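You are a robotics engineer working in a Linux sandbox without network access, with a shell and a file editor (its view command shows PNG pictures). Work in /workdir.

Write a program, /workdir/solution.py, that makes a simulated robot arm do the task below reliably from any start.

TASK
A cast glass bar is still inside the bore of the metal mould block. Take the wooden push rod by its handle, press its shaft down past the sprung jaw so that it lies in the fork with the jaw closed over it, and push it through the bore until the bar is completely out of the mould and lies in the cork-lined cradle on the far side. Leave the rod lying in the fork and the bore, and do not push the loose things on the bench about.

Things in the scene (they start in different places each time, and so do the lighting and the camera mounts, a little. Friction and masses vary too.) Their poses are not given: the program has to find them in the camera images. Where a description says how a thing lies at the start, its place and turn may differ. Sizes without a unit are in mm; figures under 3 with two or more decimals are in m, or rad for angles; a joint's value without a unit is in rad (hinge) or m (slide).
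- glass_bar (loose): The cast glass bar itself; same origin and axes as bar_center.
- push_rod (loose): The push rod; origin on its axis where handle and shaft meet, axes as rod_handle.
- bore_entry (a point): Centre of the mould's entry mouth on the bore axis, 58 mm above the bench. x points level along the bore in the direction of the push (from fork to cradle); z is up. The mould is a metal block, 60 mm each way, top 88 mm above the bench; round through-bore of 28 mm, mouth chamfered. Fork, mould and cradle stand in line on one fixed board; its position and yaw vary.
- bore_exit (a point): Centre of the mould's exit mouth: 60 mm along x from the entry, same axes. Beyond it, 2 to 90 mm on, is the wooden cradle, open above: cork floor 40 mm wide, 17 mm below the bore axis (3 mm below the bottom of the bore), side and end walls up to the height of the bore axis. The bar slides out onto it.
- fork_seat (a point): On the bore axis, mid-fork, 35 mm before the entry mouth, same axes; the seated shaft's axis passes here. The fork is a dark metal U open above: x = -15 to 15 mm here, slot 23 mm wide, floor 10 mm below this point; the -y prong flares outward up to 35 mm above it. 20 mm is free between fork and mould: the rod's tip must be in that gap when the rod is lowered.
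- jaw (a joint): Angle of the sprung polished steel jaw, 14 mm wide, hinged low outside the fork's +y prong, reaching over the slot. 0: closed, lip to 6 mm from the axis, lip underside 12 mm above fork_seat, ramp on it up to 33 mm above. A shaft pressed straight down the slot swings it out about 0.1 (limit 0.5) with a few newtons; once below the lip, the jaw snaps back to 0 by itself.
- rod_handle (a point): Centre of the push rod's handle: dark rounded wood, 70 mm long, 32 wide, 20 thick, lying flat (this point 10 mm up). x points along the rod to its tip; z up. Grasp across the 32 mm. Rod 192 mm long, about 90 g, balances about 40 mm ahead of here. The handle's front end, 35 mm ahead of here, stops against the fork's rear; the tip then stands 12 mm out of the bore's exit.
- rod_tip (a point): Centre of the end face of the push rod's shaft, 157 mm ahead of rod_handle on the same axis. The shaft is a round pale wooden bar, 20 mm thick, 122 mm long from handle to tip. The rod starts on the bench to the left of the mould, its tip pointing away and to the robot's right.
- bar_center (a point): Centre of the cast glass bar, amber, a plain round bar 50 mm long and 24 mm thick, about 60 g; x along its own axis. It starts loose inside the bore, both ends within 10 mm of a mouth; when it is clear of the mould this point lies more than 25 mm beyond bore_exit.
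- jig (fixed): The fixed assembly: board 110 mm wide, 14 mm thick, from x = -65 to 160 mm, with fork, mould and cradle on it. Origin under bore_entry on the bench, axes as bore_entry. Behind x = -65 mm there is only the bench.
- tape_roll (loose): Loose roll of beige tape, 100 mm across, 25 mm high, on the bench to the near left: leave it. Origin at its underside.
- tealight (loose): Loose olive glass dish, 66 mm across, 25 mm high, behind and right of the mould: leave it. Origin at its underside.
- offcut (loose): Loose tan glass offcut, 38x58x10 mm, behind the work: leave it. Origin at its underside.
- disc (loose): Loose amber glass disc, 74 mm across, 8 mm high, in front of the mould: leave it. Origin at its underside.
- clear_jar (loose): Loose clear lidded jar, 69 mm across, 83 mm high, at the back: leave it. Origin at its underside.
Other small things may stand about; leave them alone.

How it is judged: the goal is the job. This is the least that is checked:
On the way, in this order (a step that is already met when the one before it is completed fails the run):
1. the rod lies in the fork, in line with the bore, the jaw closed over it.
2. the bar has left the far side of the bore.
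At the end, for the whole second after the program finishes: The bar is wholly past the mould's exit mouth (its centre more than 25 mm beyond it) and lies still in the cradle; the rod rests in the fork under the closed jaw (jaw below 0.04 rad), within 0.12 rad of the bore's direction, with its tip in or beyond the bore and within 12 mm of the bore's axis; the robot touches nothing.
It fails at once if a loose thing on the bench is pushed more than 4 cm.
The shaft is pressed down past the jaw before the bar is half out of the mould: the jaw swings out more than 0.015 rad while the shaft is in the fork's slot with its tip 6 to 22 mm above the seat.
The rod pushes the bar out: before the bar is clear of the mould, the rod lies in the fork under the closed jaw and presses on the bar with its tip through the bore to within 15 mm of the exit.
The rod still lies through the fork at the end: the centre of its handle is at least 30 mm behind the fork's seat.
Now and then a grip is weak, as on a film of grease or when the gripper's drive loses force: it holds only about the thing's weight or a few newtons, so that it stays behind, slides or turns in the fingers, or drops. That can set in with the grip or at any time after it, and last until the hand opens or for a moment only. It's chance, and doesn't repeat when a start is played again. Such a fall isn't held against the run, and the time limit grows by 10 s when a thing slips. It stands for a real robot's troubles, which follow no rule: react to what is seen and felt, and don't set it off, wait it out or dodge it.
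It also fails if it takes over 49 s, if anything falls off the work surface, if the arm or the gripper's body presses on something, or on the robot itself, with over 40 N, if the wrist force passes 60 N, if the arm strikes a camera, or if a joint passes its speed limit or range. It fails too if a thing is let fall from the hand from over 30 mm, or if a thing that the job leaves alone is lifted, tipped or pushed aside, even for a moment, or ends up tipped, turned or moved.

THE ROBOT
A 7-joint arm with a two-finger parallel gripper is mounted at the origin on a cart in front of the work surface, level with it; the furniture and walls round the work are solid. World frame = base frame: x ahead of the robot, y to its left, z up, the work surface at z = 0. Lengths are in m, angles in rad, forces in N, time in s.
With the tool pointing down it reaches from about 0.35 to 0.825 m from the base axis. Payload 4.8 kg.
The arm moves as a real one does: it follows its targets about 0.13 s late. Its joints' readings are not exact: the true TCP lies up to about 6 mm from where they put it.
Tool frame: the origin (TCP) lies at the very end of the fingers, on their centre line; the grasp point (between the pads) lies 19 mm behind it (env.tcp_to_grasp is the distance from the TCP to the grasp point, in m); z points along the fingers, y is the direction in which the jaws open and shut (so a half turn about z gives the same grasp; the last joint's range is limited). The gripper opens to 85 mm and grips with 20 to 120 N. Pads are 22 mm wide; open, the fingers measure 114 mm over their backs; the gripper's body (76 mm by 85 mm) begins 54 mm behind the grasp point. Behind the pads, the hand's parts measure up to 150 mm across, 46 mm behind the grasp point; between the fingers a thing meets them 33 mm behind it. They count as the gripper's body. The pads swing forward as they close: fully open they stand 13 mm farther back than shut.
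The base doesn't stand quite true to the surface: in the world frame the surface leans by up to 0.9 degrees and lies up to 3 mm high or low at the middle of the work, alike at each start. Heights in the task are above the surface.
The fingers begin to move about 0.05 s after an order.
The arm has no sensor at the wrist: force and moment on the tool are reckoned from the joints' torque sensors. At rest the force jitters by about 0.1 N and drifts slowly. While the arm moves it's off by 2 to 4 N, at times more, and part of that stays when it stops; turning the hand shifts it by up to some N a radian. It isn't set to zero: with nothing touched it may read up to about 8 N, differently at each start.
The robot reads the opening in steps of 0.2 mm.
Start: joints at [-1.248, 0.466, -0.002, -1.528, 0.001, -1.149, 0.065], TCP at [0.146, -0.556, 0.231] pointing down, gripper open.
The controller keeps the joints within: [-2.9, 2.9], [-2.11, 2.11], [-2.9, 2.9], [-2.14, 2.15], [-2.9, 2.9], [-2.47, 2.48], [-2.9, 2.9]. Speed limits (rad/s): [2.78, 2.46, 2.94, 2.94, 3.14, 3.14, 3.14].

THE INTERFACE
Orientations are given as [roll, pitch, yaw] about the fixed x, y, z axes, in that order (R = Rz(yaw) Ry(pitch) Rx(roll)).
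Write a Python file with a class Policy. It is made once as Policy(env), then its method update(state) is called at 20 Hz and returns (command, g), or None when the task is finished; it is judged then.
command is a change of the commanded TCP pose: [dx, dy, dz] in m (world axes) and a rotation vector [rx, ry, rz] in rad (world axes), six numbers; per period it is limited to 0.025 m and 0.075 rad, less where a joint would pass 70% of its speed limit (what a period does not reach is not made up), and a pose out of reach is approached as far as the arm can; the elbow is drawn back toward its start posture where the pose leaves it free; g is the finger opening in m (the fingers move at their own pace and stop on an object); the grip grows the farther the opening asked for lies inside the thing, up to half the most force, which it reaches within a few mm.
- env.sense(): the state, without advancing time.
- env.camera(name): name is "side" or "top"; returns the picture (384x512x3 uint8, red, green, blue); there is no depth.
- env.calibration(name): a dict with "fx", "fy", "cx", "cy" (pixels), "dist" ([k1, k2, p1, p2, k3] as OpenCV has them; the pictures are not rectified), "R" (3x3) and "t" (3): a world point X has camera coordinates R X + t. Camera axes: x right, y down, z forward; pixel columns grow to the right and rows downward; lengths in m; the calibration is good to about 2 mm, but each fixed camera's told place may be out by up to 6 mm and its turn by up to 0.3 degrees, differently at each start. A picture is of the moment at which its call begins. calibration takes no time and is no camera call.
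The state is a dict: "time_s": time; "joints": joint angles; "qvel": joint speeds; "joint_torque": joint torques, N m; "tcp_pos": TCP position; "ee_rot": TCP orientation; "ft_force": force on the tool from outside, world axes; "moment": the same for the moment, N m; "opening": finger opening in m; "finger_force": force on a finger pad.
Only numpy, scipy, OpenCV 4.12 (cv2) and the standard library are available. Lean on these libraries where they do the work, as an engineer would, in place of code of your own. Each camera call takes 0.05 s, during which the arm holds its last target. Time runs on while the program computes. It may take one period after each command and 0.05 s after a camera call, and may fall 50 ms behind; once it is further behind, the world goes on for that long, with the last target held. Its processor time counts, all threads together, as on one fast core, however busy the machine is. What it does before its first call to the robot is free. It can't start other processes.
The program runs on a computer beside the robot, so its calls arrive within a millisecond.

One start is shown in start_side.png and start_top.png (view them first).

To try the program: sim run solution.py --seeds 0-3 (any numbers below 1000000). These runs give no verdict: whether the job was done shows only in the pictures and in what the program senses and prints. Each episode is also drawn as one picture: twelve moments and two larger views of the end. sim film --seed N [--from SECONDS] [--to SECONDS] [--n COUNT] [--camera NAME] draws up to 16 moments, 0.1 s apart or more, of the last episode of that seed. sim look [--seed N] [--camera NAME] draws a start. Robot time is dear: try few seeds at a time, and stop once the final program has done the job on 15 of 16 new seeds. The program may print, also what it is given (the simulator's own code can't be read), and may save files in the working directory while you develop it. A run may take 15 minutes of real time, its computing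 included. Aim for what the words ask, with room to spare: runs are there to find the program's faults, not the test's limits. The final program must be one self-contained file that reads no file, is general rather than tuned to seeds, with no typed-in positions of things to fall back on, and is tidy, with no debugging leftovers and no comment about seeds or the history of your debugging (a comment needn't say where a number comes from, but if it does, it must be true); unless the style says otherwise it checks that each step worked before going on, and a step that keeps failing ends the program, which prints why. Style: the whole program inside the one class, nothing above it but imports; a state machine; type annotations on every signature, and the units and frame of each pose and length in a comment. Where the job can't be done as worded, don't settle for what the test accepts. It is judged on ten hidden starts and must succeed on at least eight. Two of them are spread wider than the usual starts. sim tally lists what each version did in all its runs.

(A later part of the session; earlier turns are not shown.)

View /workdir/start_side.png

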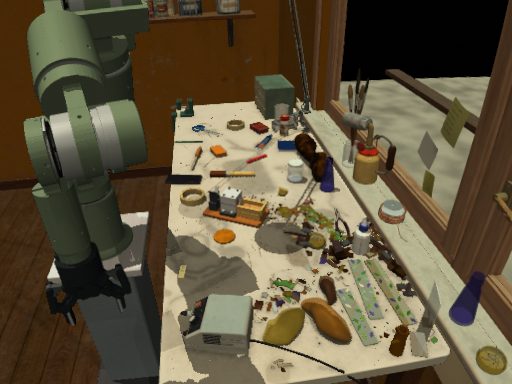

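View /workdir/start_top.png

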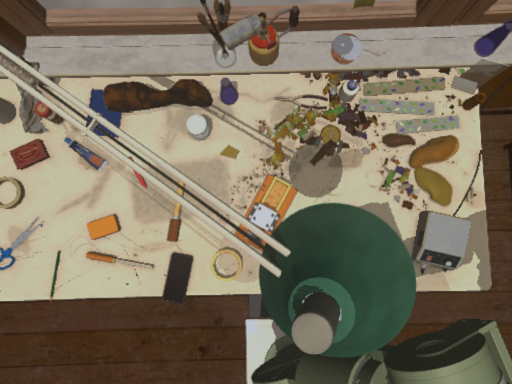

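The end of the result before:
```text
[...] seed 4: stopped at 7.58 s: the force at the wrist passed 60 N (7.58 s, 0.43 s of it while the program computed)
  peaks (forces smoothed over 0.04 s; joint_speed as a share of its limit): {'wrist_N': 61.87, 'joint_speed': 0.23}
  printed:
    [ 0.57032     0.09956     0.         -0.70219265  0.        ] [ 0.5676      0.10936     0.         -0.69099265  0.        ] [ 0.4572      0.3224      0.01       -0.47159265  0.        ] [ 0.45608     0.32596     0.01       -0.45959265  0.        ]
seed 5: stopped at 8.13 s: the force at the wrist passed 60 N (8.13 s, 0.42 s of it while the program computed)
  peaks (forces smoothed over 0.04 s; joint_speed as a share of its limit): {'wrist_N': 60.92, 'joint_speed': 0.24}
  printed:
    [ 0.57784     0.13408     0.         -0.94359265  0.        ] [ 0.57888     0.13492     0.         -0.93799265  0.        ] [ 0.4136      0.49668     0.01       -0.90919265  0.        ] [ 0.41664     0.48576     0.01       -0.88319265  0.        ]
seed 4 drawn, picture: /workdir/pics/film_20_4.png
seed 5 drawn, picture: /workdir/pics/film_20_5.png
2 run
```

```bash
cd /workdir; python3 - <<'E'
s=open('exp1_body.py').read()
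s=s.replace("        rv=Rot","        if s.tag!='go' or st['time_s']>5: print('%.2f %s'%(st['time_s'],s.tag),np.round(s.cmd[2]*1e3,1),np.round((s.pose()-s.cmd)*1e3,1),np.round(st['ft_force'],1),np.round(st['moment'],2),'%.4f %.1f'%(st['opening'],st['finger_force']))\n        rv=Rot")
s=s.replace("s.down(0.02,8,0.04)","s.down(0.008,4,0.04)")
open('exp1_body.py','w').write(s)
E
cat vis.py exp1_body.py > exp1.py; sim run exp1.py --seeds 4 | cut -c1-170
```

View /workdir/pics/film_20_4.png

```text
seed 4: ran (24.03 s, 0.58 s of it while the program computed)
  peaks (forces smoothed over 0.04 s; joint_speed as a share of its limit): {'wrist_N': 35.99, 'joint_speed': 0.23}
  printed:
    [ 0.57032     0.09956     0.         -0.70219265  0.        ] [ 0.5676      0.10936     0.         -0.69099265  0.        ] [ 0.4572      0.3224      0.01       -0.47
    5.03 go 122.2 [ 3.8  1.8 31.1 -3.4 -4.7] [-1.6  0.2 -0.2] [ 0.02  0.22 -0.01] 0.0700 0.0
    5.08 go 110.0 [ 3.1  1.8 31.5 -3.3 -3.1] [-2.1 -0.3 -0.9] [-0.09  0.26  0.01] 0.0700 0.0
    5.12 go 97.8 [ 2.6  1.9 31.5 -3.3 -1.6] [-1.2 -0.2 -0.7] [-0.05  0.16  0.01] 0.0700 0.0
    5.17 go 85.7 [ 2.1  2.  31.1 -3.4 -0.2] [-2.  -0.7  1.8] [-0.14  0.42  0.03] 0.0700 0.0
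    5.22 go 74.1 [ 1.6  2.2 30.3 -4.6  1.2] [-0.6 -1.9 -0.1] [-0.3   0.13  0.11] 0.0700 0.0
    5.28 go 63.1 [ 1.   2.2 28.8 -5.7  2.6] [-1.4 -2.4  1.3] [-0.4   0.29  0.13] 0.0700 0.0
    5.33 go 52.9 [ 0.7  2.1 26.9 -6.2  3.4] [-2.3 -0.3 -0.2] [-0.06  0.35 -0.  ] 0.0700 0.0
    5.38 go 43.7 [ 0.5  1.7 24.4 -5.8  3.4] [-1.7  1.3  0.5] [ 0.18  0.27 -0.08] 0.0700 0.0
    5.42 go 35.7 [ 0.2  1.4 21.4 -5.7  3.7] [-1.5 -1.   1.4] [-0.17  0.32  0.04] 0.0700 0.0
    5.47 go 29.1 [-0.2  1.1 17.8 -5.9  4.3] [-0.1 -2.  -1.3] [-0.29 -0.01  0.11] 0.0700 0.0
    5.53 go 24.2 [-0.6  0.8 13.8 -6.   4.9] [-2.4 -2.4 -1.4] [-0.39  0.33  0.12] 0.0700 0.0
    5.58 go 21.1 [-1.   0.4  9.2 -6.2  5.3] [-0.8 -1.6 -1.1] [-0.25  0.1   0.08] 0.0700 0.0
    5.62 go 20.0 [-1.4 -0.1  4.2 -6.   5.3] [-1.6 -0.2 -1.8] [-0.02  0.18 -0.01] 0.0700 0.0
    5.67 go 20.0 [-1.6 -0.8  0.2 -5.3  4.5] [-1.5 -0.9  0.5] [-0.14  0.3   0.03] 0.0700 0.0
    5.72 go 20.0 [-1.6 -1.2 -1.8 -5.   3.5] [-1.5 -0.4 -0.1] [-0.06  0.26  0.  ] 0.0700 0.0
    5.78 go 20.0 [-1.2 -1.4 -2.  -2.1  1.7] [-2.2 -0.4 -0.9] [-0.04  0.26 -0.  ] 0.0700 0.0
    5.83 go 20.0 [-0.8 -1.7 -1.7  0.  -0.1] [-1.5 -0.8 -0.2] [-0.11  0.22  0.02] 0.0700 0.0
    5.88 go 20.0 [-0.5 -2.2 -1.3  2.4 -1.8] [-0.8 -0.8  0. ] [-0.12  0.13  0.04] 0.0700 0.0
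    5.92 touch 20.0 [-0.4 -2.5 -0.9  3.8 -3. ] [-2.6 -0.8 -0.4] [-0.09  0.4  -0.01] 0.0700 0.0
    5.97 touch 19.6 [-0.8 -2.5 -0.1  3.1 -2.4] [-1.2 -1.4 -0.2] [-0.2   0.19  0.06] 0.0700 0.0
    6.03 touch 19.2 [-1.3 -2.5  0.4  1.9 -1.6] [-0.9  0.1 -1.9] [ 0.03  0.03 -0.02] 0.0700 0.0
    6.08 touch 18.8 [-1.8 -2.6  0.9  1.5 -1.1] [-0.4 -1.2 -2.5] [-0.15 -0.08  0.06] 0.0700 0.0
    6.12 touch 18.4 [-2.  -2.7  1.3  1.4 -1.1] [-0.9 -1.2 -2.4] [-0.15  0.02  0.06] 0.0700 0.0
    6.17 touch 18.0 [-2.  -2.6  1.8  1.3 -1.4] [-0.7 -1.3 -2.7] [-0.16 -0.05  0.06] 0.0700 0.0
    6.22 touch 17.6 [-1.7 -2.3  2.5  1.1 -1.7] [-0.7 -1.5 -0.9] [-0.24  0.06  0.08] 0.0700 0.0
    6.28 touch 17.2 [-0.9 -1.6  3.5  0.8 -2.6] [-1.2 -2.5 -0.3] [-0.38  0.15  0.13] 0.0700 0.0
    6.33 touch 16.8 [ 0.1 -0.8  4.3  0.6 -3.5] [-2.  -4.2  0.6] [-0.66  0.33  0.23] 0.0700 0.0
    6.38 touch 16.4 [ 0.8 -0.2  4.7  0.5 -4. ] [-2.4 -4.   0.8] [-0.62  0.4   0.21] 0.0700 0.0
    6.42 touch 16.0 [ 1.1  0.1  4.5  0.3 -4. ] [-2.5 -3.1  0.6] [-0.5   0.44  0.16] 0.0700 0.0
    6.47 touch 15.6 [ 0.9  0.   3.9  0.3 -3.5] [-2.  -1.7 -1. ] [-0.24  0.25  0.08] 0.0700 0.0
    6.53 touch 15.2 [ 0.6 -0.2  3.1  0.2 -2.8] [-1.5 -0.8  1.4] [-0.13  0.33  0.02] 0.0700 0.0
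    6.58 touch 14.8 [ 0.2 -0.5  2.3  0.1 -2. ] [-2.  -0.5  0.3] [-0.09  0.34  0.01] 0.0700 0.0
    6.62 touch 14.4 [-0.2 -0.7  1.6  0.1 -1.4] [-1.  -3.   0.5] [-0.47  0.18  0.16] 0.0700 0.0
    6.67 touch 14.0 [-0.4 -0.8  1.2  0.1 -1. ] [ 0.3 -2.2 -0.6] [-0.33 -0.08  0.12] 0.0700 0.0
    6.72 touch 13.6 [-0.4 -0.8  1.   0.  -0.8] [ 0.6 -2.5 -0.6] [-0.38 -0.12  0.15] 0.0700 0.0
    6.78 touch 13.2 [-0.3 -0.8  1.   0.  -0.9] [ 0.5 -1.9  0.2] [-0.3  -0.06  0.12] 0.0700 0.0
    6.83 touch 12.8 [-0.2 -0.7  1.1 -0.  -1. ] [ 0.6 -1.3  0.8] [-0.2  -0.04  0.08] 0.0700 0.0
    6.88 touch 12.4 [-0.1 -0.6  1.4 -0.  -1.2] [ 0.6 -2.3 -0.3] [-0.36 -0.11  0.15] 0.0700 0.0
    6.92 touch 12.0 [ 0.1 -0.5  1.6 -0.  -1.4] [ 0.4 -2.4  0.2] [-0.37 -0.04  0.14] 0.0700 0.0
    6.97 touch 11.6 [ 0.2 -0.4  1.8 -0.  -1.6] [ 0.6 -3.3 -0.7] [-0.49 -0.13  0.18] 0.0700 0.0
    7.03 touch 11.2 [ 0.2 -0.3  1.9 -0.  -1.7] [-0.8 -2.   0.1] [-0.3   0.13  0.1 ] 0.0700 0.0
    7.08 touch 10.8 [ 0.2 -0.3  1.9 -0.  -1.7] [-0.6 -2.5  0.7] [-0.38  0.13  0.13] 0.0700 0.0
    7.12 touch 10.4 [ 0.2 -0.3  1.9 -0.  -1.7] [ 0.1 -1.9  0.3] [-0.28  0.01  0.09] 0.0700 0.0
    7.17 touch 10.0 [ 0.2 -0.4  1.8 -0.  -1.6] [ 0.5 -2.   0.2] [-0.31 -0.08  0.12] 0.0700 0.0
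    7.22 touch 9.6 [ 0.1 -0.4  1.7 -0.  -1.5] [ 0.4 -1.6  0.2] [-0.26 -0.05  0.09] 0.0700 0.0
    7.28 touch 9.2 [ 0.1 -0.4  1.6 -0.  -1.4] [ 0.6 -1.5  0.6] [-0.23 -0.07  0.09] 0.0700 0.0
    7.33 touch 8.8 [ 0.  -0.5  1.5 -0.  -1.4] [ 1.  -0.5  0.3] [-0.08 -0.12  0.04] 0.0700 0.0
    7.38 touch 8.4 [ 0.  -0.5  1.5 -0.  -1.3] [ 0.8 -0.1  0.2] [-0.03 -0.1   0.02] 0.0700 0.0
    7.42 touch 8.0 [ 0.  -0.5  1.5 -0.  -1.3] [-0.6 -0.4 -0.4] [-0.06  0.06  0.02] 0.0700 0.0
    7.47 touch 7.6 [ 0.  -0.5  1.5 -0.  -1.3] [-0.4 -1.5 -1.1] [-0.25  0.    0.08] 0.0700 0.0
    7.53 touch 7.2 [ 0.1 -0.5  1.5 -0.  -1.4] [-1.4 -0.8 -1.5] [-0.1   0.15  0.03] 0.0700 0.0
    7.58 touch 6.8 [ 0.1 -0.4  1.6 -0.  -1.4] [-1.5 -0.8 -1.6] [-0.11  0.13  0.04] 0.0700 0.0
    7.62 touch 6.4 [ 0.1 -0.4  1.6 -0.  -1.4] [-0.8 -1.1 -2.1] [-0.16  0.02  0.06] 0.0700 0.0
    7.67 touch 6.0 [ 0.1 -0.4  1.6 -0.  -1.4] [-1.7 -1.2 -2.6] [-0.17  0.12  0.06] 0.0700 0.0
    7.72 touch 5.6 [ 0.1 -0.4  1.6 -0.  -1.4] [-1.  -0.8 -2.4] [-0.11  0.03  0.03] 0.0700 0.0
    7.78 touch 5.2 [ 0.1 -0.4  1.6 -0.  -1.4] [-0.5 -0.9 -2.8] [-0.1  -0.08  0.03] 0.0700 0.0
    7.83 touch 4.8 [ 0.1 -0.4  1.6 -0.  -1.4] [ 0.6 -0.9 -2.2] [-0.1  -0.19  0.05] 0.0700 0.0
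    7.88 touch 4.4 [ 0.1 -0.4  1.6 -0.  -1.4] [ 0.8 -0.1 -2.1] [-0.   -0.23  0.01] 0.0700 0.0
    7.92 touch 4.0 [ 0.1 -0.4  1.6 -0.  -1.4] [-0.1  0.5 -1.1] [ 0.08 -0.03 -0.03] 0.0700 0.0
    7.97 touch 3.6 [ 0.1 -0.4  1.6 -0.  -1.4] [-0.3  0.3 -1.3] [ 0.04 -0.02 -0.02] 0.0700 0.0
    8.03 touch 3.2 [ 0.1 -0.4  1.6 -0.  -1.4] [ 0.1  0.6 -1. ] [ 0.1  -0.07 -0.03] 0.0700 0.0
    8.07 touch 2.8 [ 0.1 -0.4  1.6 -0.1 -1.4] [-0.1  0.5 -1.3] [ 0.08 -0.06 -0.02] 0.0700 0.0
    8.12 touch 2.4 [ 0.1 -0.4  1.6 -0.  -1.4] [-0.6 -0.4 -1.7] [-0.04 -0.    0.01] 0.0700 0.0
    8.18 touch 2.0 [ 0.1 -0.4  1.6 -0.  -1.4] [ 0.   0.2 -1.5] [ 0.05 -0.11 -0.01] 0.0700 0.0
    8.22 touch 1.6 [ 0.1 -0.4  1.6 -0.  -1.4] [ 0.5  1.5 -1.2] [ 0.22 -0.14 -0.08] 0.0700 0.0
    8.28 touch 1.2 [ 0.1 -0.4  1.6 -0.  -1.4] [-0.1  1.  -0.4] [ 0.15 -0.   -0.05] 0.0700 0.0
    8.32 touch 0.8 [ 0.1 -0.4  1.6 -0.  -1.4] [-1.3  0.9 -0.2] [ 0.12  0.2  -0.05] 0.0700 0.0
    8.38 touch 0.4 [ 0.1 -0.4  1.6 -0.  -1.4] [-0.2  0.5 -0.6] [ 0.07  0.   -0.02] 0.0700 0.0
    8.43 touch -0.0 [ 0.1 -0.4  1.6 -0.  -1.4] [-0.7  0.8 -0.5] [ 0.13  0.07 -0.05] 0.0700 0.0
    8.47 touch -0.4 [ 0.1 -0.4  1.6 -0.  -1.4] [-1.3  0.1 -0.8] [ 0.    0.15 -0.02] 0.0700 0.0
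    8.53 touch -0.8 [ 0.1 -0.4  1.6 -0.  -1.4] [-0.9  0.1 -1.2] [ 0.03  0.06 -0.02] 0.0700 0.0
    8.57 touch -1.2 [ 0.1 -0.4  1.6 -0.  -1.4] [-0.6 -0.8 -1.3] [-0.12  0.02  0.04] 0.0700 0.0
    8.62 touch -1.6 [ 0.1 -0.4  1.6 -0.  -1.4] [-0.6 -1.8 -0.7] [-0.28  0.06  0.1 ] 0.0700 0.0
    8.68 touch -2.0 [ 0.1 -0.4  1.6 -0.  -1.4] [-0.  -2.1 -0.8] [-0.31 -0.05  0.11] 0.0700 0.0
    8.72 touch -2.4 [ 0.1 -0.4  1.6 -0.  -1.4] [-0.8 -2.3 -0.5] [-0.35  0.1   0.12] 0.0700 0.0
    8.78 touch -2.8 [ 0.1 -0.4  1.6 -0.  -1.4] [-1.1 -2.3 -0.7] [-0.36  0.14  0.13] 0.0700 0.0
    8.82 touch -3.2 [ 0.1 -0.4  1.6 -0.  -1.4] [-1.7 -3.6 -0.9] [-0.55  0.21  0.19] 0.0700 0.0
    8.88 touch -3.6 [ 0.1 -0.4  1.6 -0.  -1.4] [-1.1 -2.9  0.1] [-0.44  0.19  0.14] 0.0700 0.0
    8.93 touch -4.0 [ 0.1 -0.4  1.6 -0.  -1.4] [-1.8 -3.3  0.6] [-0.52  0.33  0.17] 0.0700 0.0
    8.97 touch -4.4 [ 0.1 -0.4  1.6 -0.  -1.4] [-1.3 -2.9  0. ] [-0.44  0.21  0.15] 0.0700 0.0
    9.03 touch -4.8 [ 0.1 -0.4  1.6 -0.  -1.4] [-1.1 -2.  -0.4] [-0.32  0.15  0.1 ] 0.0700 0.0
    9.07 touch -5.2 [ 0.1 -0.4  1.6 -0.  -1.4] [-1.1 -2.8 -0.3] [-0.43  0.16  0.15] 0.0700 0.0
    9.12 touch -5.6 [ 0.1 -0.4  1.6 -0.  -1.4] [-1.3 -1.5  0.5] [-0.23  0.23  0.07] 0.0700 0.0
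    9.18 touch -6.0 [ 0.1 -0.4  1.6 -0.  -1.4] [-1.8 -1.   1.1] [-0.17  0.34  0.04] 0.0700 0.0
    9.22 touch -6.4 [ 0.1 -0.4  1.6 -0.  -1.4] [-0.8 -0.6  1.8] [-0.11  0.24  0.02] 0.0700 0.0
    9.28 touch -6.8 [ 0.1 -0.4  1.6 -0.  -1.4] [-1.8 -1.8  0.4] [-0.27  0.29  0.08] 0.0700 0.0
    9.32 touch -7.2 [ 0.1 -0.4  1.6 -0.  -1.4] [-1.9 -1.9  0.6] [-0.31  0.33  0.09] 0.0700 0.0
    9.38 touch -7.6 [ 0.1 -0.4  1.6 -0.  -1.4] [-2.1 -1.9  0.4] [-0.31  0.33  0.09] 0.0700 0.0
    9.43 touch -8.0 [ 0.1 -0.4  1.6 -0.  -1.4] [-2.4 -0.9  1. ] [-0.16  0.43  0.04] 0.0700 0.0
    9.47 touch -8.4 [ 0.1 -0.4  1.6 -0.  -1.4] [-1.3 -1.9  2. ] [-0.32  0.32  0.09] 0.0700 0.0
    9.53 touch -8.8 [ 0.1 -0.4  1.6 -0.  -1.4] [-1.5 -1.6  1.2] [-0.25  0.3   0.08] 0.0700 0.0
    9.57 touch -9.2 [ 0.1 -0.4  1.6 -0.  -1.4] [-1.1 -2.8  0.9] [-0.43  0.22  0.14] 0.0700 0.0
    9.62 touch -9.6 [ 0.1 -0.4  1.6 -0.  -1.4] [-0.7 -2.8  0.9] [-0.45  0.17  0.15] 0.0700 0.0
    9.68 touch -10.0 [ 0.1 -0.4  1.6 -0.  -1.4] [ 0.6 -1.7  0.7] [-0.27 -0.04  0.1 ] 0.0700 0.0
    9.72 touch -10.4 [ 0.1 -0.4  1.6 -0.  -1.4] [-0.6 -2.1 -0.8] [-0.33  0.05  0.12] 0.0700 0.0
    9.78 touch -10.8 [ 0.1 -0.4  1.6 -0.  -1.4] [-0.4 -1.7 -0.6] [-0.25  0.02  0.08] 0.0700 0.0
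    9.82 touch -11.2 [ 0.1 -0.4  1.6 -0.  -1.4] [ 0.6 -2.7 -0.3] [-0.4  -0.09  0.14] 0.0700 0.0
    9.88 touch -11.6 [ 0.1 -0.4  1.6 -0.  -1.4] [-0.5 -2.5  0.4] [-0.4   0.09  0.14] 0.0700 0.0
    9.93 touch -12.0 [ 0.1 -0.4  1.6 -0.  -1.4] [-0.8 -0.9  0.2] [-0.15  0.14  0.05] 0.0700 0.0
    9.97 touch -12.4 [ 0.1 -0.4  1.7 -0.  -1.4] [-2.  -1.6 14.7] [-0.34  0.5   0.08] 0.0700 7.3
    10.03 touch -12.4 [ 0.2 -0.4  1.5 -0.  -1.5] [-10.6  -2.7  34.9] [-0.58  2.07  0.08] 0.0700 17.6
    10.07 touch -12.4 [ 0.2 -0.4  1.5 -0.1 -1.5] [-13.6  -4.8  35.6] [-1.04  2.66  0.06] 0.0700 18.1
    10.12 touch -12.4 [ 0.2 -0.4  1.6 -0.1 -1.6] [-11.4  -3.8  30.4] [-0.83  2.21  0.08] 0.0700 15.5
    10.18 touch -12.4 [ 0.2 -0.4  1.6 -0.1 -1.6] [-9.  -3.2 24.8] [-0.7   1.77  0.06] 0.0700 12.5
    10.22 touch -12.4 [ 0.2 -0.4  1.6 -0.1 -1.7] [-7.8 -3.2 19.1] [-0.7   1.55  0.01] 0.0700 9.7
    10.28 touch -12.4 [ 0.1 -0.4  1.6 -0.1 -1.7] [-7.6 -2.8 19.5] [-0.65  1.49  0.03] 0.0700 9.8
    10.32 touch -12.4 [ 0.2 -0.4  1.6 -0.1 -1.7] [-9.4 -3.1 25.6] [-0.72  1.86  0.03] 0.0700 12.8
    10.38 touch -12.4 [ 0.2 -0.4  1.6 -0.1 -1.7] [-11.8  -4.1  29.6] [-0.94  2.34  0.06] 0.0700 14.8
    10.43 touch -12.4 [ 0.2 -0.4  1.6 -0.1 -1.7] [-12.4  -4.4  30.4] [-1.02  2.45  0.06] 0.0700 15.2
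    10.47 up -12.4 [ 0.2 -0.4  1.6 -0.1 -1.7] [-12.   -4.3  29.5] [-0.99  2.37  0.04] 0.0700 14.6
    10.53 up -11.8 [ 0.2 -0.4  0.9 -0.1 -1.7] [-11.7  -4.3  28. ] [-0.99  2.34  0.05] 0.0700 13.9
    10.57 up -10.1 [ 0.2 -0.4 -0.7 -0.1 -1.8] [-10.8  -4.2  23.4] [-0.99  2.14  0.03] 0.0700 11.6
    10.62 up -7.8 [ 0.2 -0.4 -2.9 -0.2 -1.8] [-9.4 -4.  18.4] [-0.95  1.89  0.02] 0.0700 9.2
    10.68 up -5.4 [ 0.2 -0.4 -5.3 -0.2 -1.8] [-8.2 -3.8 13.5] [-0.89  1.67  0.03] 0.0700 6.7
    10.72 up -3.1 [ 0.2 -0.4 -7.5 -0.4 -1.8] [-5.5 -2.4  4.2] [-0.55  1.01 -0.03] 0.0700 2.5
    10.78 up -1.5 [-0.1 -0.6 -8.7 -0.  -1.3] [-2.6 -1.4 -0.9] [-0.22  0.38  0.07] 0.0700 0.0
    10.82 close -0.8 [-0.7 -1.  -8.1 -0.  -0.3] [-1.7 -1.1 -0.8] [-0.15  0.22  0.04] 0.0700 0.0
    10.88 close -0.8 [-0.9 -1.2 -6.2  0.   0.2] [-1.3  0.6 -0.4] [ 0.1   0.17 -0.05] 0.0700 0.0
    10.93 close -0.8 [-0.5 -0.9 -4.  -0.  -0.4] [-1.7  0.5 -2.3] [ 0.09  0.14 -0.03] 0.0642 0.0
    10.97 close -0.8 [ 0.1 -0.4 -2.  -0.  -1.4] [-0.5  0.  -1. ] [ 0.01  0.03 -0.01] 0.0569 0.0
    11.03 close -0.8 [ 0.6 -0.1 -0.3 -0.  -2.2] [-1.5 -2.3 -0.6] [-0.36  0.18  0.12] 0.0494 0.0
    11.07 close -0.8 [ 0.9  0.2  0.8 -0.  -2.7] [-1.1 -1.3 -1.4] [-0.21  0.1   0.07] 0.0419 0.0
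    11.12 close -0.8 [ 1.   0.2  1.3 -0.  -2.7] [-2.2 -0.9 -1. ] [-0.12  0.29  0.02] 0.0342 0.0
    11.18 close -0.8 [ 1.1  0.2  1.6 -0.2 -2.9] [-3.9  1.9 29.8] [ 0.39  0.6  -0.02] 0.0306 61.1
    11.22 close -0.8 [ 1.3  0.3  1.6 -0.1 -3.1] [-2.9 -1.3  3.2] [-0.26  0.46 -0.  ] 0.0306 58.9
    11.28 close -0.8 [ 1.2  0.4  1.7  0.  -3. ] [-1.9 -0.3  0.4] [-0.06  0.25 -0.  ] 0.0306 59.1
    11.32 close -0.8 [ 1.2  0.4  1.7 -0.1 -2.9] [-2.  -0.4 -0.5] [-0.07  0.27 -0.01] 0.0306 59.2
    11.38 close -0.8 [ 1.1  0.4  1.7 -0.  -2.9] [-2.4  0.1 -0.6] [ 0.01  0.36 -0.02] 0.0306 59.2
    11.43 close -0.8 [ 1.1  0.4  1.7 -0.1 -2.8] [-2.4  0.1 -1.1] [ 0.02  0.37 -0.03] 0.0306 59.3
    11.47 close -0.8 [ 0.8  0.2  1.7 -0.  -2.4] [-1.7 -0.1 -1.2] [-0.03  0.25  0.01] 0.0306 59.3
    11.53 close -0.8 [ 0.6  0.   1.7 -0.  -2.2] [-2.2 -0.4 -1.9] [-0.05  0.28  0.  ] 0.0306 59.3
    11.57 close -0.8 [ 0.6 -0.   1.7 -0.  -2.2] [-2.  -0.3 -2.2] [-0.04  0.23  0.01] 0.0306 59.3
    11.62 close -0.8 [ 0.5 -0.   1.8 -0.  -2.2] [-1.7 -0.2 -2. ] [-0.02  0.21 -0.  ] 0.0306 59.3
    11.68 close -0.8 [ 0.5 -0.1  1.8 -0.  -2.2] [-1.4 -0.1 -2.4] [ 0.02  0.15 -0.01] 0.0306 59.3
    11.72 close -0.8 [ 0.5 -0.1  1.8 -0.1 -2.2] [-0.9 -0.2 -2.2] [-0.02  0.1   0.02] 0.0306 59.3
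    11.78 close -0.8 [ 0.5 -0.1  1.8 -0.  -2.2] [-1.  -0.1 -2.5] [0.01 0.1  0.  ] 0.0306 59.3
    11.82 close -0.8 [ 0.4 -0.1  1.8 -0.1 -2.2] [-1.  -0.1 -2.2] [0.   0.11 0.  ] 0.0306 59.3
    11.88 close -0.8 [ 0.4 -0.2  1.8 -0.1 -2.3] [-1.  -0.4 -2.3] [-0.03  0.09  0.02] 0.0306 59.3
    11.93 close -0.8 [ 0.5 -0.1  1.9 -0.1 -2.3] [-0.9 -0.7 -2.7] [-0.08  0.08  0.03] 0.0306 59.3
    11.97 close -0.8 [ 0.8  0.1  2.  -0.1 -2.6] [-1.4  0.5 -3. ] [ 0.1   0.16 -0.04] 0.0306 59.3
    12.03 lift -0.8 [ 1.   0.3  2.  -0.  -2.6] [-0.5  0.  -2.5] [ 0.02  0.06 -0.  ] 0.0306 59.3
    12.18 lift 0.9 [ 0.8  0.1 -0.2 -0.  -2.2] [-4.6  0.3 22.2] [ 0.13  0.71 -0.01] 0.0306 62.5
    12.22 lift 5.9 [ 0.8  0.  -5.   0.1 -2.1] [1.3 1.3 4.3] [ 0.33 -0.39 -0.02] 0.0306 60.3
    12.28 lift 13.4 [ -0.2  -0.7 -12.5   0.2  -0.6] [ 0.8 -0.8 -0.7] [-0.13 -0.24  0.09] 0.0306 59.5
    12.32 lift 22.9 [ -2.2  -2.3 -21.1   0.1   2.5] [-1.   0.1 -0.5] [-0.    0.27 -0.01] 0.0306 59.3
    12.38 lift 33.8 [ -4.3  -3.8 -28.7  -0.2   5.5] [-1.7  0.6 -3.2] [ 0.16  0.23 -0.07] 0.0306 59.3
    12.43 lift 45.6 [ -5.3  -4.6 -34.   -0.3   7.2] [-2.3 -2.5 -5.4] [-0.3   0.17  0.11] 0.0306 59.3
    12.47 lift 57.7 [ -5.3  -4.7 -36.3  -0.3   7.3] [-1.3 -1.6 -3.6] [-0.18  0.1   0.07] 0.0306 59.3
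    12.53 lift 69.5 [ -4.6  -4.2 -36.   -0.3   6.3] [-2.5 -1.6 -3.9] [-0.16  0.29  0.06] 0.0306 59.3
    12.57 lift 80.5 [ -3.4  -3.3 -33.5  -0.3   4.6] [-3.4 -0.5 -3. ] [-0.05  0.46 -0.01] 0.0306 59.3
    12.62 lift 90.0 [ -2.1  -2.3 -29.2  -0.3   2.6] [-2.6 -1.  -0.8] [-0.13  0.41  0.04] 0.0306 59.4
    12.68 lift 97.5 [ -1.   -1.3 -23.5  -0.2   0.6] [-2.2 -0.8 -2.7] [-0.12  0.28  0.04] 0.0306 59.4
    12.72 lift 102.4 [  0.1  -0.4 -16.6  -0.2  -1.2] [ 0.5 -1.1 -1.7] [-0.18 -0.15  0.08] 0.0306 59.4
    12.78 lift 104.2 [ 0.9  0.3 -8.6 -0.2 -2.7] [-2.2 -3.6 -0.2] [-0.55  0.36  0.18] 0.0306 59.4
< truncated lines 159-190 >
...  0.13 -0.07] 0.0306 59.3
    14.62 mtouch 103.6 [ 0.3 -0.   1.4  0.2 -1.2] [-1.2  0.7 -0.5] [ 0.1   0.25 -0.01] 0.0306 59.3
    14.68 mtouch 103.0 [ 0.   0.2  1.7  0.5 -0.7] [-1.6  0.3 -1.4] [ 0.04  0.25 -0.  ] 0.0306 59.3
    14.72 mtouch 102.4 [-0.3  0.2  1.9 -0.4 -0.3] [-1.2 -0.6 -1.8] [-0.08  0.17  0.04] 0.0306 59.3
    14.78 mtouch 101.8 [-0.4  0.2  2.2 -0.8 -0.1] [-1.2 -1.4 -1.5] [-0.18  0.19  0.08] 0.0306 59.3
    14.82 mtouch 101.2 [-0.3  0.2  2.5 -1.5 -0. ] [-1.3 -1.3 -0.9] [-0.17  0.25  0.09] 0.0306 59.3
    14.88 mtouch 100.6 [-0.1  0.3  2.9 -1.9 -0.1] [-1.6 -0.9 -1.4] [-0.12  0.27  0.05] 0.0306 59.3
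    14.93 mtouch 100.0 [ 0.1  0.5  3.3 -2.3 -0.2] [-0.9 -2.1 -0.9] [-0.31  0.19  0.13] 0.0306 59.3
    14.97 mtouch 99.4 [ 0.3  0.7  3.8 -2.5 -0.4] [-0.1 -2.6 -1.9] [-0.39  0.    0.14] 0.0306 59.3
    15.03 mtouch 98.8 [ 0.4  0.8  4.  -2.7 -0.4] [-1.6 -3.2 -1.8] [-0.47  0.24  0.19] 0.0306 59.3
    15.07 mtouch 98.2 [ 0.6  0.6  4.  -1.8 -1.2] [-1.6 -3.1 -0.9] [-0.46  0.28  0.18] 0.0306 59.3
    15.12 mtouch 97.6 [ 0.7  0.3  3.8 -1.1 -1.7] [-0.3 -3.  -1.7] [-0.45  0.05  0.17] 0.0306 59.3
    15.18 mtouch 97.0 [ 0.5  0.1  3.4 -0.9 -1.6] [-2.  -0.7 -1.5] [-0.09  0.33  0.05] 0.0306 59.3
    15.22 mtouch 96.4 [ 0.3 -0.   2.9 -0.8 -1.3] [-1.5  0.  -1.9] [0.03 0.2  0.01] 0.0306 59.3
    15.28 mtouch 95.8 [ 0.1 -0.2  2.4 -0.7 -1.1] [-1.  -1.5 -3.1] [-0.2   0.06  0.09] 0.0306 59.3
    15.32 mtouch 95.2 [-0.  -0.3  2.  -0.5 -1. ] [-1.7 -1.1 -1.8] [-0.15  0.26  0.06] 0.0306 59.3
    15.38 mtouch 94.6 [-0.1 -0.4  1.8 -0.4 -0.9] [-2.2 -1.1  0.9] [-0.14  0.49  0.07] 0.0306 59.3
    15.43 mtouch 94.0 [-0.1 -0.5  1.7 -0.3 -0.9] [-2.7 -0.5  0.6] [-0.07  0.54  0.04] 0.0306 59.3
    15.47 mtouch 93.4 [-0.1 -0.5  1.7 -0.3 -1. ] [-1.9 -0.3 -1. ] [-0.04  0.33  0.02] 0.0306 59.3
    15.53 mtouch 92.8 [-0.1 -0.4  1.8 -0.2 -1.1] [-1.7 -1.5 -1.1] [-0.21  0.29  0.1 ] 0.0306 59.3
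    15.57 mtouch 92.2 [ 0.  -0.4  2.  -0.2 -1.2] [-1.5 -1.3 -0.8] [-0.18  0.27  0.08] 0.0306 59.3
    15.62 mtouch 91.6 [ 0.1 -0.4  2.1 -0.2 -1.3] [-1.7 -0.7 -0.3] [-0.1   0.33  0.04] 0.0306 59.3
    15.68 mtouch 91.0 [ 0.1 -0.4  2.2 -0.1 -1.4] [-2.  -1.2 -0.2] [-0.16  0.38  0.07] 0.0306 59.3
    15.72 mtouch 90.4 [ 0.2 -0.4  2.3 -0.1 -1.5] [-1.7 -0.7 -0.3] [-0.07  0.33  0.04] 0.0306 59.3
    15.78 mtouch 89.8 [ 0.2 -0.4  2.3 -0.1 -1.5] [-2.6 -0.8  0.5] [-0.09  0.54  0.05] 0.0306 59.3
    15.82 mtouch 89.2 [ 0.1 -0.4  2.2 -0.1 -1.5] [-3.2 -1.7  0.3] [-0.24  0.58  0.12] 0.0306 59.3
    15.88 mtouch 88.6 [ 0.1 -0.4  2.2 -0.1 -1.5] [-2.4 -2.   0.7] [-0.27  0.5   0.13] 0.0306 59.3
    15.93 mtouch 88.0 [ 0.1 -0.4  2.1 -0.1 -1.4] [-1.5 -1.7 -0.4] [-0.24  0.31  0.1 ] 0.0306 59.3
    15.97 mtouch 87.4 [ 0.1 -0.4  2.1 -0.1 -1.4] [-2.9 -0.1 -2.3] [-0.01  0.4   0.02] 0.0306 59.3
    16.02 mtouch 86.8 [ 0.1 -0.4  2.  -0.1 -1.4] [-2.  -1.  -1.5] [-0.12  0.3   0.06] 0.0306 59.3
    16.07 mtouch 86.2 [ 0.  -0.5  2.  -0.1 -1.4] [-2.6 -1.4 -0.9] [-0.17  0.44  0.09] 0.0306 59.3
    16.12 mtouch 85.6 [ 0.1 -0.5  2.  -0.1 -1.4] [-2.6 -0.3 -1. ] [-0.1   0.31  0.02] 0.0306 59.4
    16.18 mtouch 85.0 [ 0.1 -0.5  2.  -0.  -1.4] [-4.7 -1.2 -0.5] [-0.3   0.51  0.08] 0.0306 59.5
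    16.23 mtouch 84.4 [ 0.2 -0.4  2.1 -0.  -1.5] [-4.8 -0.3  0.4] [-0.27  0.46  0.03] 0.0306 59.6
    16.27 mtouch 83.8 [ 0.2 -0.4  2.2 -0.  -1.6] [-4.4 -2.4  0.4] [-0.63  0.29  0.14] 0.0306 59.7
    16.32 mtouch 83.2 [ 0.3 -0.4  2.2  0.  -1.7] [-4.7 -2.7  2.3] [-0.74  0.31  0.15] 0.0306 59.8
    16.38 mtouch 83.2 [ 0.3 -0.4  1.7  0.  -1.7] [-4.7 -2.5  2.9] [-0.79  0.22  0.16] 0.0306 59.9
    16.43 mtouch 83.2 [ 0.2 -0.4  1.2  0.1 -1.6] [-4.5 -1.1  5.5] [-0.61  0.18  0.12] 0.0306 60.0
    16.48 mtouch 83.2 [ 0.2 -0.4  0.8  0.3 -1.6] [-3.2 -0.5  6.5] [-0.55 -0.05  0.11] 0.0306 60.1
    16.52 mtouch 83.2 [ 0.2 -0.5  0.6  0.3 -1.5] [-1.5 -0.2  3.5] [-0.33 -0.17  0.13] 0.0306 59.9
    16.57 mtouch 83.2 [ 0.2 -0.5  0.5  0.3 -1.5] [-1.5  0.4  3.5] [-0.25 -0.16  0.1 ] 0.0306 59.9
    16.62 mtouch 83.2 [ 0.2 -0.5  0.5  0.2 -1.5] [-1.2  0.3  3.5] [-0.28 -0.22  0.12] 0.0306 59.9
    16.68 mtouch 83.2 [ 0.2 -0.5  0.5  0.2 -1.5] [-1.2  0.1  3.9] [-0.28 -0.24  0.14] 0.0306 59.9
    16.73 mtouch 83.2 [ 0.1 -0.5  0.4  0.2 -1.5] [-0.9  0.1  3.8] [-0.3  -0.28  0.15] 0.0306 59.9
    16.77 mtouch 83.2 [ 0.1 -0.5  0.4  0.2 -1.4] [-1.2 -0.3  3.7] [-0.39 -0.24  0.13] 0.0306 59.9
    16.82 mup 83.2 [ 0.1 -0.5  0.4  0.1 -1.4] [-1.1 -0.4  3.7] [-0.4  -0.28  0.18] 0.0306 59.9
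    16.98 mup 83.6 [-0.  -0.6 -0.2  0.4 -1.3] [-1.7 -0.9  3.8] [-0.5  -0.21  0.2 ] 0.0306 59.9
    17.02 mup 84.8 [-0.  -0.6 -1.3 -0.2 -1.3] [-1.7 -0.5  3.7] [-0.43 -0.23  0.19] 0.0306 59.9
    17.07 mup 86.3 [ 0.  -0.6 -2.9 -0.1 -1.3] [-2.2 -0.1  3.9] [-0.35 -0.12  0.15] 0.0306 59.9
    17.12 mup 88.0 [ 0.  -0.6 -4.6 -0.1 -1.5] [-3.2  0.   3.8] [-0.34  0.06  0.15] 0.0306 59.9
    17.18 mup 89.6 [ 0.1 -0.7 -5.9 -0.6 -1.7] [-3.1 -0.8  3.3] [-0.47  0.12  0.15] 0.0306 59.9
    17.23 mup 90.7 [-0.7 -1.1 -6.4 -0.2 -0.9] [ 0.3 -2.3  1.2] [-0.61 -0.43  0.2 ] 0.0306 59.8
    17.27 mup 91.2 [-1.7 -1.6 -5.6 -0.4  0.2] [-1.5 -0.7 -1.4] [-0.2  -0.08  0.07] 0.0306 59.6
    17.32 mup 91.2 [-2.2 -1.7 -4.1 -0.8  0.7] [-1.7  0.1 -1.5] [0.03 0.27 0.  ] 0.0306 59.4
    17.38 mup 91.2 [-2.1 -1.6 -2.5 -0.7  0.4] [-0.8  0.5 -1.5] [ 0.08  0.12 -0.02] 0.0306 59.4
    17.43 mup 91.2 [-1.9 -1.5 -1.2 -0.5 -0.1] [-0.5 -1.1 -2.7] [-0.15 -0.    0.06] 0.0306 59.4
    17.48 mup 91.2 [-1.7 -1.4 -0.2 -0.6 -0.6] [-0.2 -0.8 -2.5] [-0.1  -0.02  0.04] 0.0306 59.4
    17.52 mup 91.2 [-1.6 -1.4  0.2 -0.8 -0.8] [-0.3  0.4 -2.7] [ 0.06 -0.02 -0.01] 0.0306 59.4
    17.57 mup 91.2 [-1.6 -1.5  0.3 -0.7 -0.8] [-0.2  0.1 -2.7] [ 0.02 -0.03  0.01] 0.0306 59.4
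    17.62 mup 91.2 [-1.7 -1.5  0.3 -0.6 -0.8] [-0.6  0.5 -2.7] [ 0.1   0.03 -0.03] 0.0306 59.4
    17.68 back 91.2 [-1.8 -1.5  0.3 -0.3 -0.7] [ 0.2  0.5 -2.3] [ 0.1  -0.06 -0.04] 0.0306 59.4
    17.82 back 91.2 [-0.7 -1.6  0.4  0.5 -0.5] [-0.4 -0.  -2. ] [0.02 0.02 0.  ] 0.0306 59.4
    17.88 back 91.2 [ 2.2 -3.3  0.6 -0.4 -0.8] [-1.8 -0.4 -1.7] [-0.05  0.28  0.04] 0.0306 59.4
    17.93 back 91.2 [ 5.5 -6.   0.6 -2.9 -0.8] [-1.7 -1.  -2.4] [-0.11  0.22  0.05] 0.0306 59.4
    17.98 back 91.2 [ 8.8 -8.2  0.7 -5.7 -0.9] [-1.7 -2.3 -1.9] [-0.29  0.28  0.1 ] 0.0306 59.4
    18.02 back 91.2 [11.2 -8.4  1.  -6.5 -1.1] [-0.7 -3.4 -2. ] [-0.47  0.13  0.18] 0.0306 59.4
    18.07 back 91.2 [11.2 -6.8  1.3 -5.  -0.9] [-1.6 -1.7 -1.7] [-0.22  0.25  0.09] 0.0306 59.4
    18.12 back 91.2 [ 8.8 -3.9  1.3 -2.  -1.2] [ 0.7 -1.4 -1. ] [-0.23 -0.04  0.1 ] 0.0306 59.4
    18.18 back 91.2 [ 5.  -1.   1.1  1.7 -0.9] [-2.2 -2.6 -1.9] [-0.41  0.33  0.18] 0.0306 59.4
    18.23 back 91.2 [ 1.7  0.7  1.2  4.7 -0.5] [-1.6 -0.2 -2.5] [-0.03  0.17  0.03] 0.0306 59.4
    18.27 back 91.2 [ 0.1  1.6  1.4  6.2 -0.4] [-1.7 -1.4 -2.7] [-0.24  0.16  0.11] 0.0306 59.4
    18.32 back 91.2 [-0.1  1.6  1.8  5.8 -1. ] [-0.4 -2.1 -2.9] [-0.33 -0.04  0.13] 0.0306 59.4
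    18.38 back 91.2 [ 0.3  1.2  2.   4.5 -1.8] [ 0.4 -2.3 -2.6] [-0.34 -0.11  0.13] 0.0306 59.4
    18.43 back 91.2 [ 0.5  0.8  2.   3.6 -2.4] [-0.6 -2.  -2. ] [-0.3   0.08  0.12] 0.0306 59.4
    18.48 back 91.2 [ 0.7  0.6  2.1  3.  -2.7] [-1.3 -1.  -2.2] [-0.15  0.18  0.06] 0.0306 59.4
    18.52 press 91.2 [ 0.8  0.5  2.1  2.8 -2.9] [-1.4 -2.  -2.4] [-0.26  0.16  0.11] 0.0306 59.4
    18.68 press 90.4 [ 1.   0.6  2.8  2.7 -3.1] [-2.2 -2.2 -2.4] [-0.32  0.29  0.14] 0.0306 59.4
    18.73 press 89.7 [ 1.2  0.7  3.6  2.7 -3.4] [-2.3 -1.2 -2.5] [-0.16  0.31  0.07] 0.0306 59.4
    18.77 press 88.9 [ 1.4  0.8  4.3  2.7 -3.8] [-2.1 -1.1 -1. ] [-0.14  0.38  0.07] 0.0306 59.4
    18.82 press 88.2 [ 1.3  0.7  4.6  2.7 -4. ] [-2.5 -0.3 -1.8] [-0.03  0.39  0.04] 0.0306 59.4
    18.88 press 87.4 [ 1.1  0.5  4.7  2.6 -4. ] [-1.8 -1.3 -0.8] [-0.18  0.31  0.08] 0.0306 59.4
    18.93 press 86.7 [ 0.8  0.3  4.4  2.6 -3.9] [-2.5 -1.1  0.1] [-0.15  0.47  0.08] 0.0306 59.4
    18.98 press 85.9 [ 0.6  0.   4.   2.6 -3.8] [-1.3 -1.4 -1.2] [-0.19  0.21  0.08] 0.0306 59.4
    19.02 press 85.2 [ 0.4 -0.2  3.5  2.5 -3.7] [-1.6 -2.  -1.2] [-0.31  0.26  0.13] 0.0306 59.4
    19.07 press 84.4 [ 0.2 -0.3  3.   2.5 -3.6] [-2.2 -0.9 -1.7] [-0.13  0.33  0.06] 0.0306 59.4
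    19.12 press 83.7 [ 0.1 -0.5  2.6  2.5 -3.5] [-2.6 -0.4 -2.3] [-0.05  0.36  0.04] 0.0306 59.4
    19.18 press 82.9 [-0.  -0.6  2.3  1.5 -3. ] [-1.   0.8 -2.4] [ 0.13  0.11 -0.04] 0.0306 59.4
    19.23 press 82.2 [-0.1 -0.8  2.2  0.  -2.4] [-2.  -0.4 -1.6] [-0.05  0.31  0.04] 0.0306 59.4
    19.27 press 81.4 [ 0.  -1.1  2.2 -0.9 -2.4] [-1.8 -0.4 -1.6] [-0.05  0.29  0.04] 0.0306 59.4
    19.32 press 80.7 [ 0.2 -1.4  2.3 -1.6 -2.5] [-1.5 -1.  -2.1] [-0.11  0.2   0.05] 0.0306 59.4
    19.38 press 79.9 [ 0.3 -1.5  2.5 -2.3 -2.7] [-2.3 -1.4 -0.2] [-0.2   0.45  0.09] 0.0306 59.4
    19.43 press 79.2 [ 0.5 -1.7  2.6 -2.9 -2.8] [-1.9 -1.4 -0.7] [-0.19  0.33  0.09] 0.0306 59.4
    19.48 press 78.4 [ 0.6 -1.8  2.8 -3.4 -2.9] [-1.5 -0.9 -0.2] [-0.11  0.33  0.06] 0.0306 59.4
    19.52 press 77.7 [ 0.7 -1.9  2.9 -2.9 -3. ] [-1.2  0.2 -0.5] [ 0.06  0.24 -0.01] 0.0306 59.4
    19.57 press 76.9 [ 0.7 -1.8  2.9 -2.9 -2.9] [-1.6  1.2 -1.9] [ 0.2   0.22 -0.07] 0.0306 59.4
    19.62 press 76.2 [ 0.5 -1.5  2.8 -2.5 -2.6] [-2.1  0.7 -1.2] [ 0.13  0.36 -0.04] 0.0306 59.4
    19.68 press 75.4 [ 0.4 -1.1  2.7 -1.3 -2.2] [-1.5 -0.4 -0.5] [-0.04  0.29  0.03] 0.0306 59.4
    19.73 press 74.7 [ 0.3 -0.9  2.6 -1.1 -1.9] [-2.3 -1.  -1.1] [-0.12  0.38  0.07] 0.0306 59.4
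    19.77 press 73.9 [ 0.2 -0.7  2.5 -1.  -1.7] [-3.  -0.3 -0.8] [-0.01  0.51  0.02] 0.0306 59.4
    19.82 press 73.2 [ 0.1 -0.7  2.4 -0.6 -1.6] [-2.7 -1.  -0.3] [-0.12  0.48  0.07] 0.0306 59.4
    19.88 press 72.4 [ 0.1 -0.7  2.4 -0.3 -1.6] [-2.9 -0.6 -0.1] [-0.05  0.54  0.04] 0.0306 59.4
    19.93 press 71.7 [ 0.1 -0.6  2.4 -0.5 -1.6] [-2.7  1.6 -0.4] [ 0.27  0.5  -0.08] 0.0306 59.4
    19.98 press 70.9 [ 0.1 -0.6  2.4 -0.6 -1.5] [-1.7  0.4 -1.5] [ 0.08  0.26 -0.01] 0.0306 59.4
    20.02 press 70.2 [ 0.1 -0.6  2.4 -0.6 -1.5] [-1.1 -1.3 -3.2] [-0.21  0.08  0.08] 0.0306 59.4
    20.07 press 69.4 [ 0.1 -0.5  2.4 -0.  -1.5] [-1.8 -2.  -1.5] [-0.29  0.28  0.12] 0.0306 59.4
    20.12 press 68.7 [ 0.1 -0.5  2.4 -0.1 -1.5] [-2.5 -0.6 -2. ] [-0.1   0.33  0.03] 0.0306 59.4
    20.18 press 67.9 [ 0.1 -0.5  2.4 -0.3 -1.5] [-2.3 -0.3 -0.4] [-0.11  0.31 -0.07] 0.0306 59.5
    20.23 press 67.2 [ 0.1 -0.5  2.5 -0.4 -1.5] [-1.8 -1.1  0.2] [-0.21  0.31 -0.01] 0.0306 59.5
    20.27 press 66.4 [ 0.1 -0.5  2.5 -0.5 -1.5] [-2.  -1.  -0.4] [-0.19  0.32 -0.02] 0.0306 59.5
    20.32 press 65.7 [ 0.1 -0.5  2.4 -0.2 -1.5] [-0.7 -1.8 -0.6] [-0.3   0.13  0.01] 0.0306 59.5
    20.38 press 64.9 [ 0.1 -0.5  2.4 -0.1 -1.4] [-1.9 -1.3 -1.3] [-0.22  0.29 -0.  ] 0.0306 59.5
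    20.43 press 64.2 [ 0.1 -0.5  2.4 -0.2 -1.4] [-0.2 -0.8 -1. ] [-0.13  0.06 -0.04] 0.0306 59.5
    20.48 press 63.4 [ 0.1 -0.5  2.4 -0.3 -1.4] [-0.6  0.5 -0.7] [ 0.05  0.13 -0.1 ] 0.0306 59.5
    20.52 press 62.7 [ 0.1 -0.5  2.4 -0.4 -1.4] [-1.8 -0.8 -1. ] [-0.13  0.31 -0.02] 0.0306 59.4
    20.57 press 61.9 [ 0.  -0.5  2.4  0.2 -1.4] [-1.7 -1.7 -0.7] [-0.27  0.3   0.02] 0.0306 59.4
    20.62 press 61.2 [ 0.1 -0.5  2.4  0.  -1.4] [-2.4 -1.6 -0.8] [-0.25  0.41  0.02] 0.0306 59.4
    20.68 press 60.4 [ 0.1 -0.5  2.4 -0.1 -1.4] [-2.9 -1.2 -0.9] [-0.19  0.46 -0.01] 0.0306 59.4
    20.73 press 59.7 [ 0.1 -0.5  2.4 -0.2 -1.4] [-3.1 -1.6 -0.9] [-0.25  0.51  0.01] 0.0306 59.4
    20.77 press 58.9 [ 0.1 -0.5  2.4 -0.3 -1.4] [-3.2 -1.7 -1.5] [-0.26  0.5   0.02] 0.0306 59.4
    20.82 press 58.2 [ 0.1 -0.5  2.4  0.2 -1.4] [-2.6 -2.4  0.9] [-0.35  0.54  0.06] 0.0306 59.4
    20.88 press 57.4 [ 0.1 -0.4  2.4  0.  -1.4] [-2.8 -2.  -0.4] [-0.31  0.51  0.04] 0.0306 59.4
    20.93 press 56.7 [ 0.1 -0.4  2.4 -0.1 -1.4] [-3.6 -0.8 -1.1] [-0.11  0.58 -0.02] 0.0306 59.4
    20.98 press 55.9 [ 0.1 -0.4  2.4 -0.3 -1.4] [-4.3 -0.9 -1. ] [-0.12  0.7  -0.01] 0.0306 59.4
    21.02 press 55.2 [ 0.1 -0.4  2.4 -0.  -1.4] [-4.4 -0.3 -1.7] [-0.04  0.66 -0.05] 0.0306 59.4
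    21.07 press 54.4 [ 0.1 -0.4  2.4  0.2 -1.4] [-4.9 -1.2  0.3] [-0.16  0.89  0.01] 0.0306 59.4
    21.12 press 53.7 [ 0.1 -0.4  2.4  0.  -1.4] [-5.4 -0.9 -0.3] [-0.12  0.92 -0.  ] 0.0306 59.4
    21.18 press 52.9 [ 0.1 -0.4  2.4 -0.1 -1.4] [-3.5 -1.   0.3] [-0.14  0.68  0.01] 0.0306 59.4
    21.23 press 52.2 [ 0.1 -0.4  2.4 -0.3 -1.4] [-2.7 -2.4 -0.3] [-0.35  0.54  0.08] 0.0306 59.4
    21.27 press 51.4 [ 0.1 -0.4  2.4  0.2 -1.4] [-3.4 -1.7 -0.8] [-0.25  0.59  0.05] 0.0306 59.4
    21.32 press 50.7 [ 0.1 -0.4  2.4  0.2 -1.4] [-3.  -1.6 -1.1] [-0.21  0.54  0.04] 0.0306 59.4
    21.38 press 49.9 [ 0.1 -0.4  2.4 -0.  -1.4] [-3.  -1.3 -1.8] [-0.17  0.49  0.03] 0.0306 59.4
    21.43 press 49.2 [ 0.1 -0.4  2.4 -0.1 -1.4] [-2.  -0.2 -1.5] [-0.02  0.32  0.03] 0.0306 59.4
    21.48 press 48.4 [ 0.1 -0.4  2.4  0.3 -1.5] [-0.2 -0.3 -1. ] [-0.02  0.08  0.01] 0.0306 59.4
    21.52 press 47.7 [ 0.2 -0.4  2.4  0.3 -1.5] [-2.7  0.2 -0.7] [0.05 0.48 0.01] 0.0306 59.4
    21.57 press 46.9 [ 0.1 -0.4  2.4  0.1 -1.5] [-3.2  0.4  0.3] [ 0.1   0.59 -0.02] 0.0306 59.4
    21.62 press 46.2 [ 0.1 -0.4  2.4 -0.  -1.5] [-1.9  0.7 -0.2] [ 0.14  0.37 -0.03] 0.0306 59.4
    21.68 press 45.4 [ 0.1 -0.4  2.4 -0.2 -1.5] [-1.7  0.7  1.3] [ 0.14  0.42 -0.04] 0.0306 59.4
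    21.73 press 44.7 [ 0.1 -0.4  2.4  0.2 -1.4] [-1.4 -0.8  1.5] [-0.11  0.34  0.05] 0.0306 59.4
    21.77 press 43.9 [ 0.1 -0.4  2.4  0.2 -1.5] [-2.5 -0.6  2.7] [-0.21  0.34  0.06] 0.0306 59.6
    21.82 press 43.2 [ 0.2 -0.4  2.5  0.1 -1.6] [-2.2 -0.3  4.1] [-0.26  0.17  0.03] 0.0306 59.8
    21.88 press 42.4 [ 0.3 -0.4  2.5 -0.1 -1.6] [-3.7 -0.3  5.6] [-0.38  0.24  0.04] 0.0306 60.0
    21.93 press 41.7 [ 0.3 -0.4  2.6 -0.2 -1.7] [-3.8 -0.8  6.8] [-0.56  0.09  0.06] 0.0306 60.2
    21.98 press 40.9 [ 0.4 -0.3  2.6  0.3 -1.8] [-1.5 -1.5  4.9] [-0.65 -0.2  -0.07] 0.0306 60.0
    22.02 press 40.2 [ 0.6 -0.3  2.7  0.6 -2. ] [-1.5  2.5  6.9] [-0.07 -0.31 -0.02] 0.0306 60.3
    22.07 press 39.4 [ 0.6 -0.3  2.7  0.4 -2.1] [-1.9 -1.7  5.1] [-0.73 -0.2  -0.1 ] 0.0306 60.2
    22.12 press 39.4 [ 0.7 -0.3  2.   0.3 -2.1] [-1.  -0.2  5.4] [-0.44 -0.41  0.18] 0.0306 60.3
    22.18 press 39.4 [ 0.6 -0.4  1.4  0.1 -2.1] [-2.2 -2.   5.6] [-0.78 -0.14 -0.03] 0.0306 60.3
    22.23 press 39.4 [ 0.5 -0.5  0.9  0.7 -2. ] [-1.   1.3  6.2] [-0.17 -0.31  0.13] 0.0306 60.3
    22.27 press 39.4 [ 0.4 -0.6  0.6  0.6 -1.8] [-0.9 -0.5  6. ] [-0.58 -0.37 -0.12] 0.0306 60.3
    22.32 press 39.4 [ 0.3 -0.6  0.5  0.5 -1.7] [-1.   0.1  6.1] [-0.49 -0.42 -0.13] 0.0306 60.3
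    22.38 press 39.4 [ 0.3 -0.6  0.5  0.5 -1.7] [-1.1  0.   6.4] [-0.49 -0.4  -0.14] 0.0306 60.3
    22.43 press 39.4 [ 0.3 -0.6  0.5  0.5 -1.7] [-1.1  0.2  6.2] [-0.45 -0.4  -0.12] 0.0306 60.3
    22.48 press 39.4 [ 0.3 -0.6  0.5  0.4 -1.7] [-1.   0.4  6.2] [-0.44 -0.42 -0.09] 0.0306 60.4
    22.52 press 39.4 [ 0.3 -0.6  0.5  0.4 -1.6] [-0.9  0.3  6.3] [-0.46 -0.43 -0.07] 0.0306 60.4
    1125141.0878330367
seed 4 drawn, picture: /workdir/pics/film_21_4.png
1 run
```

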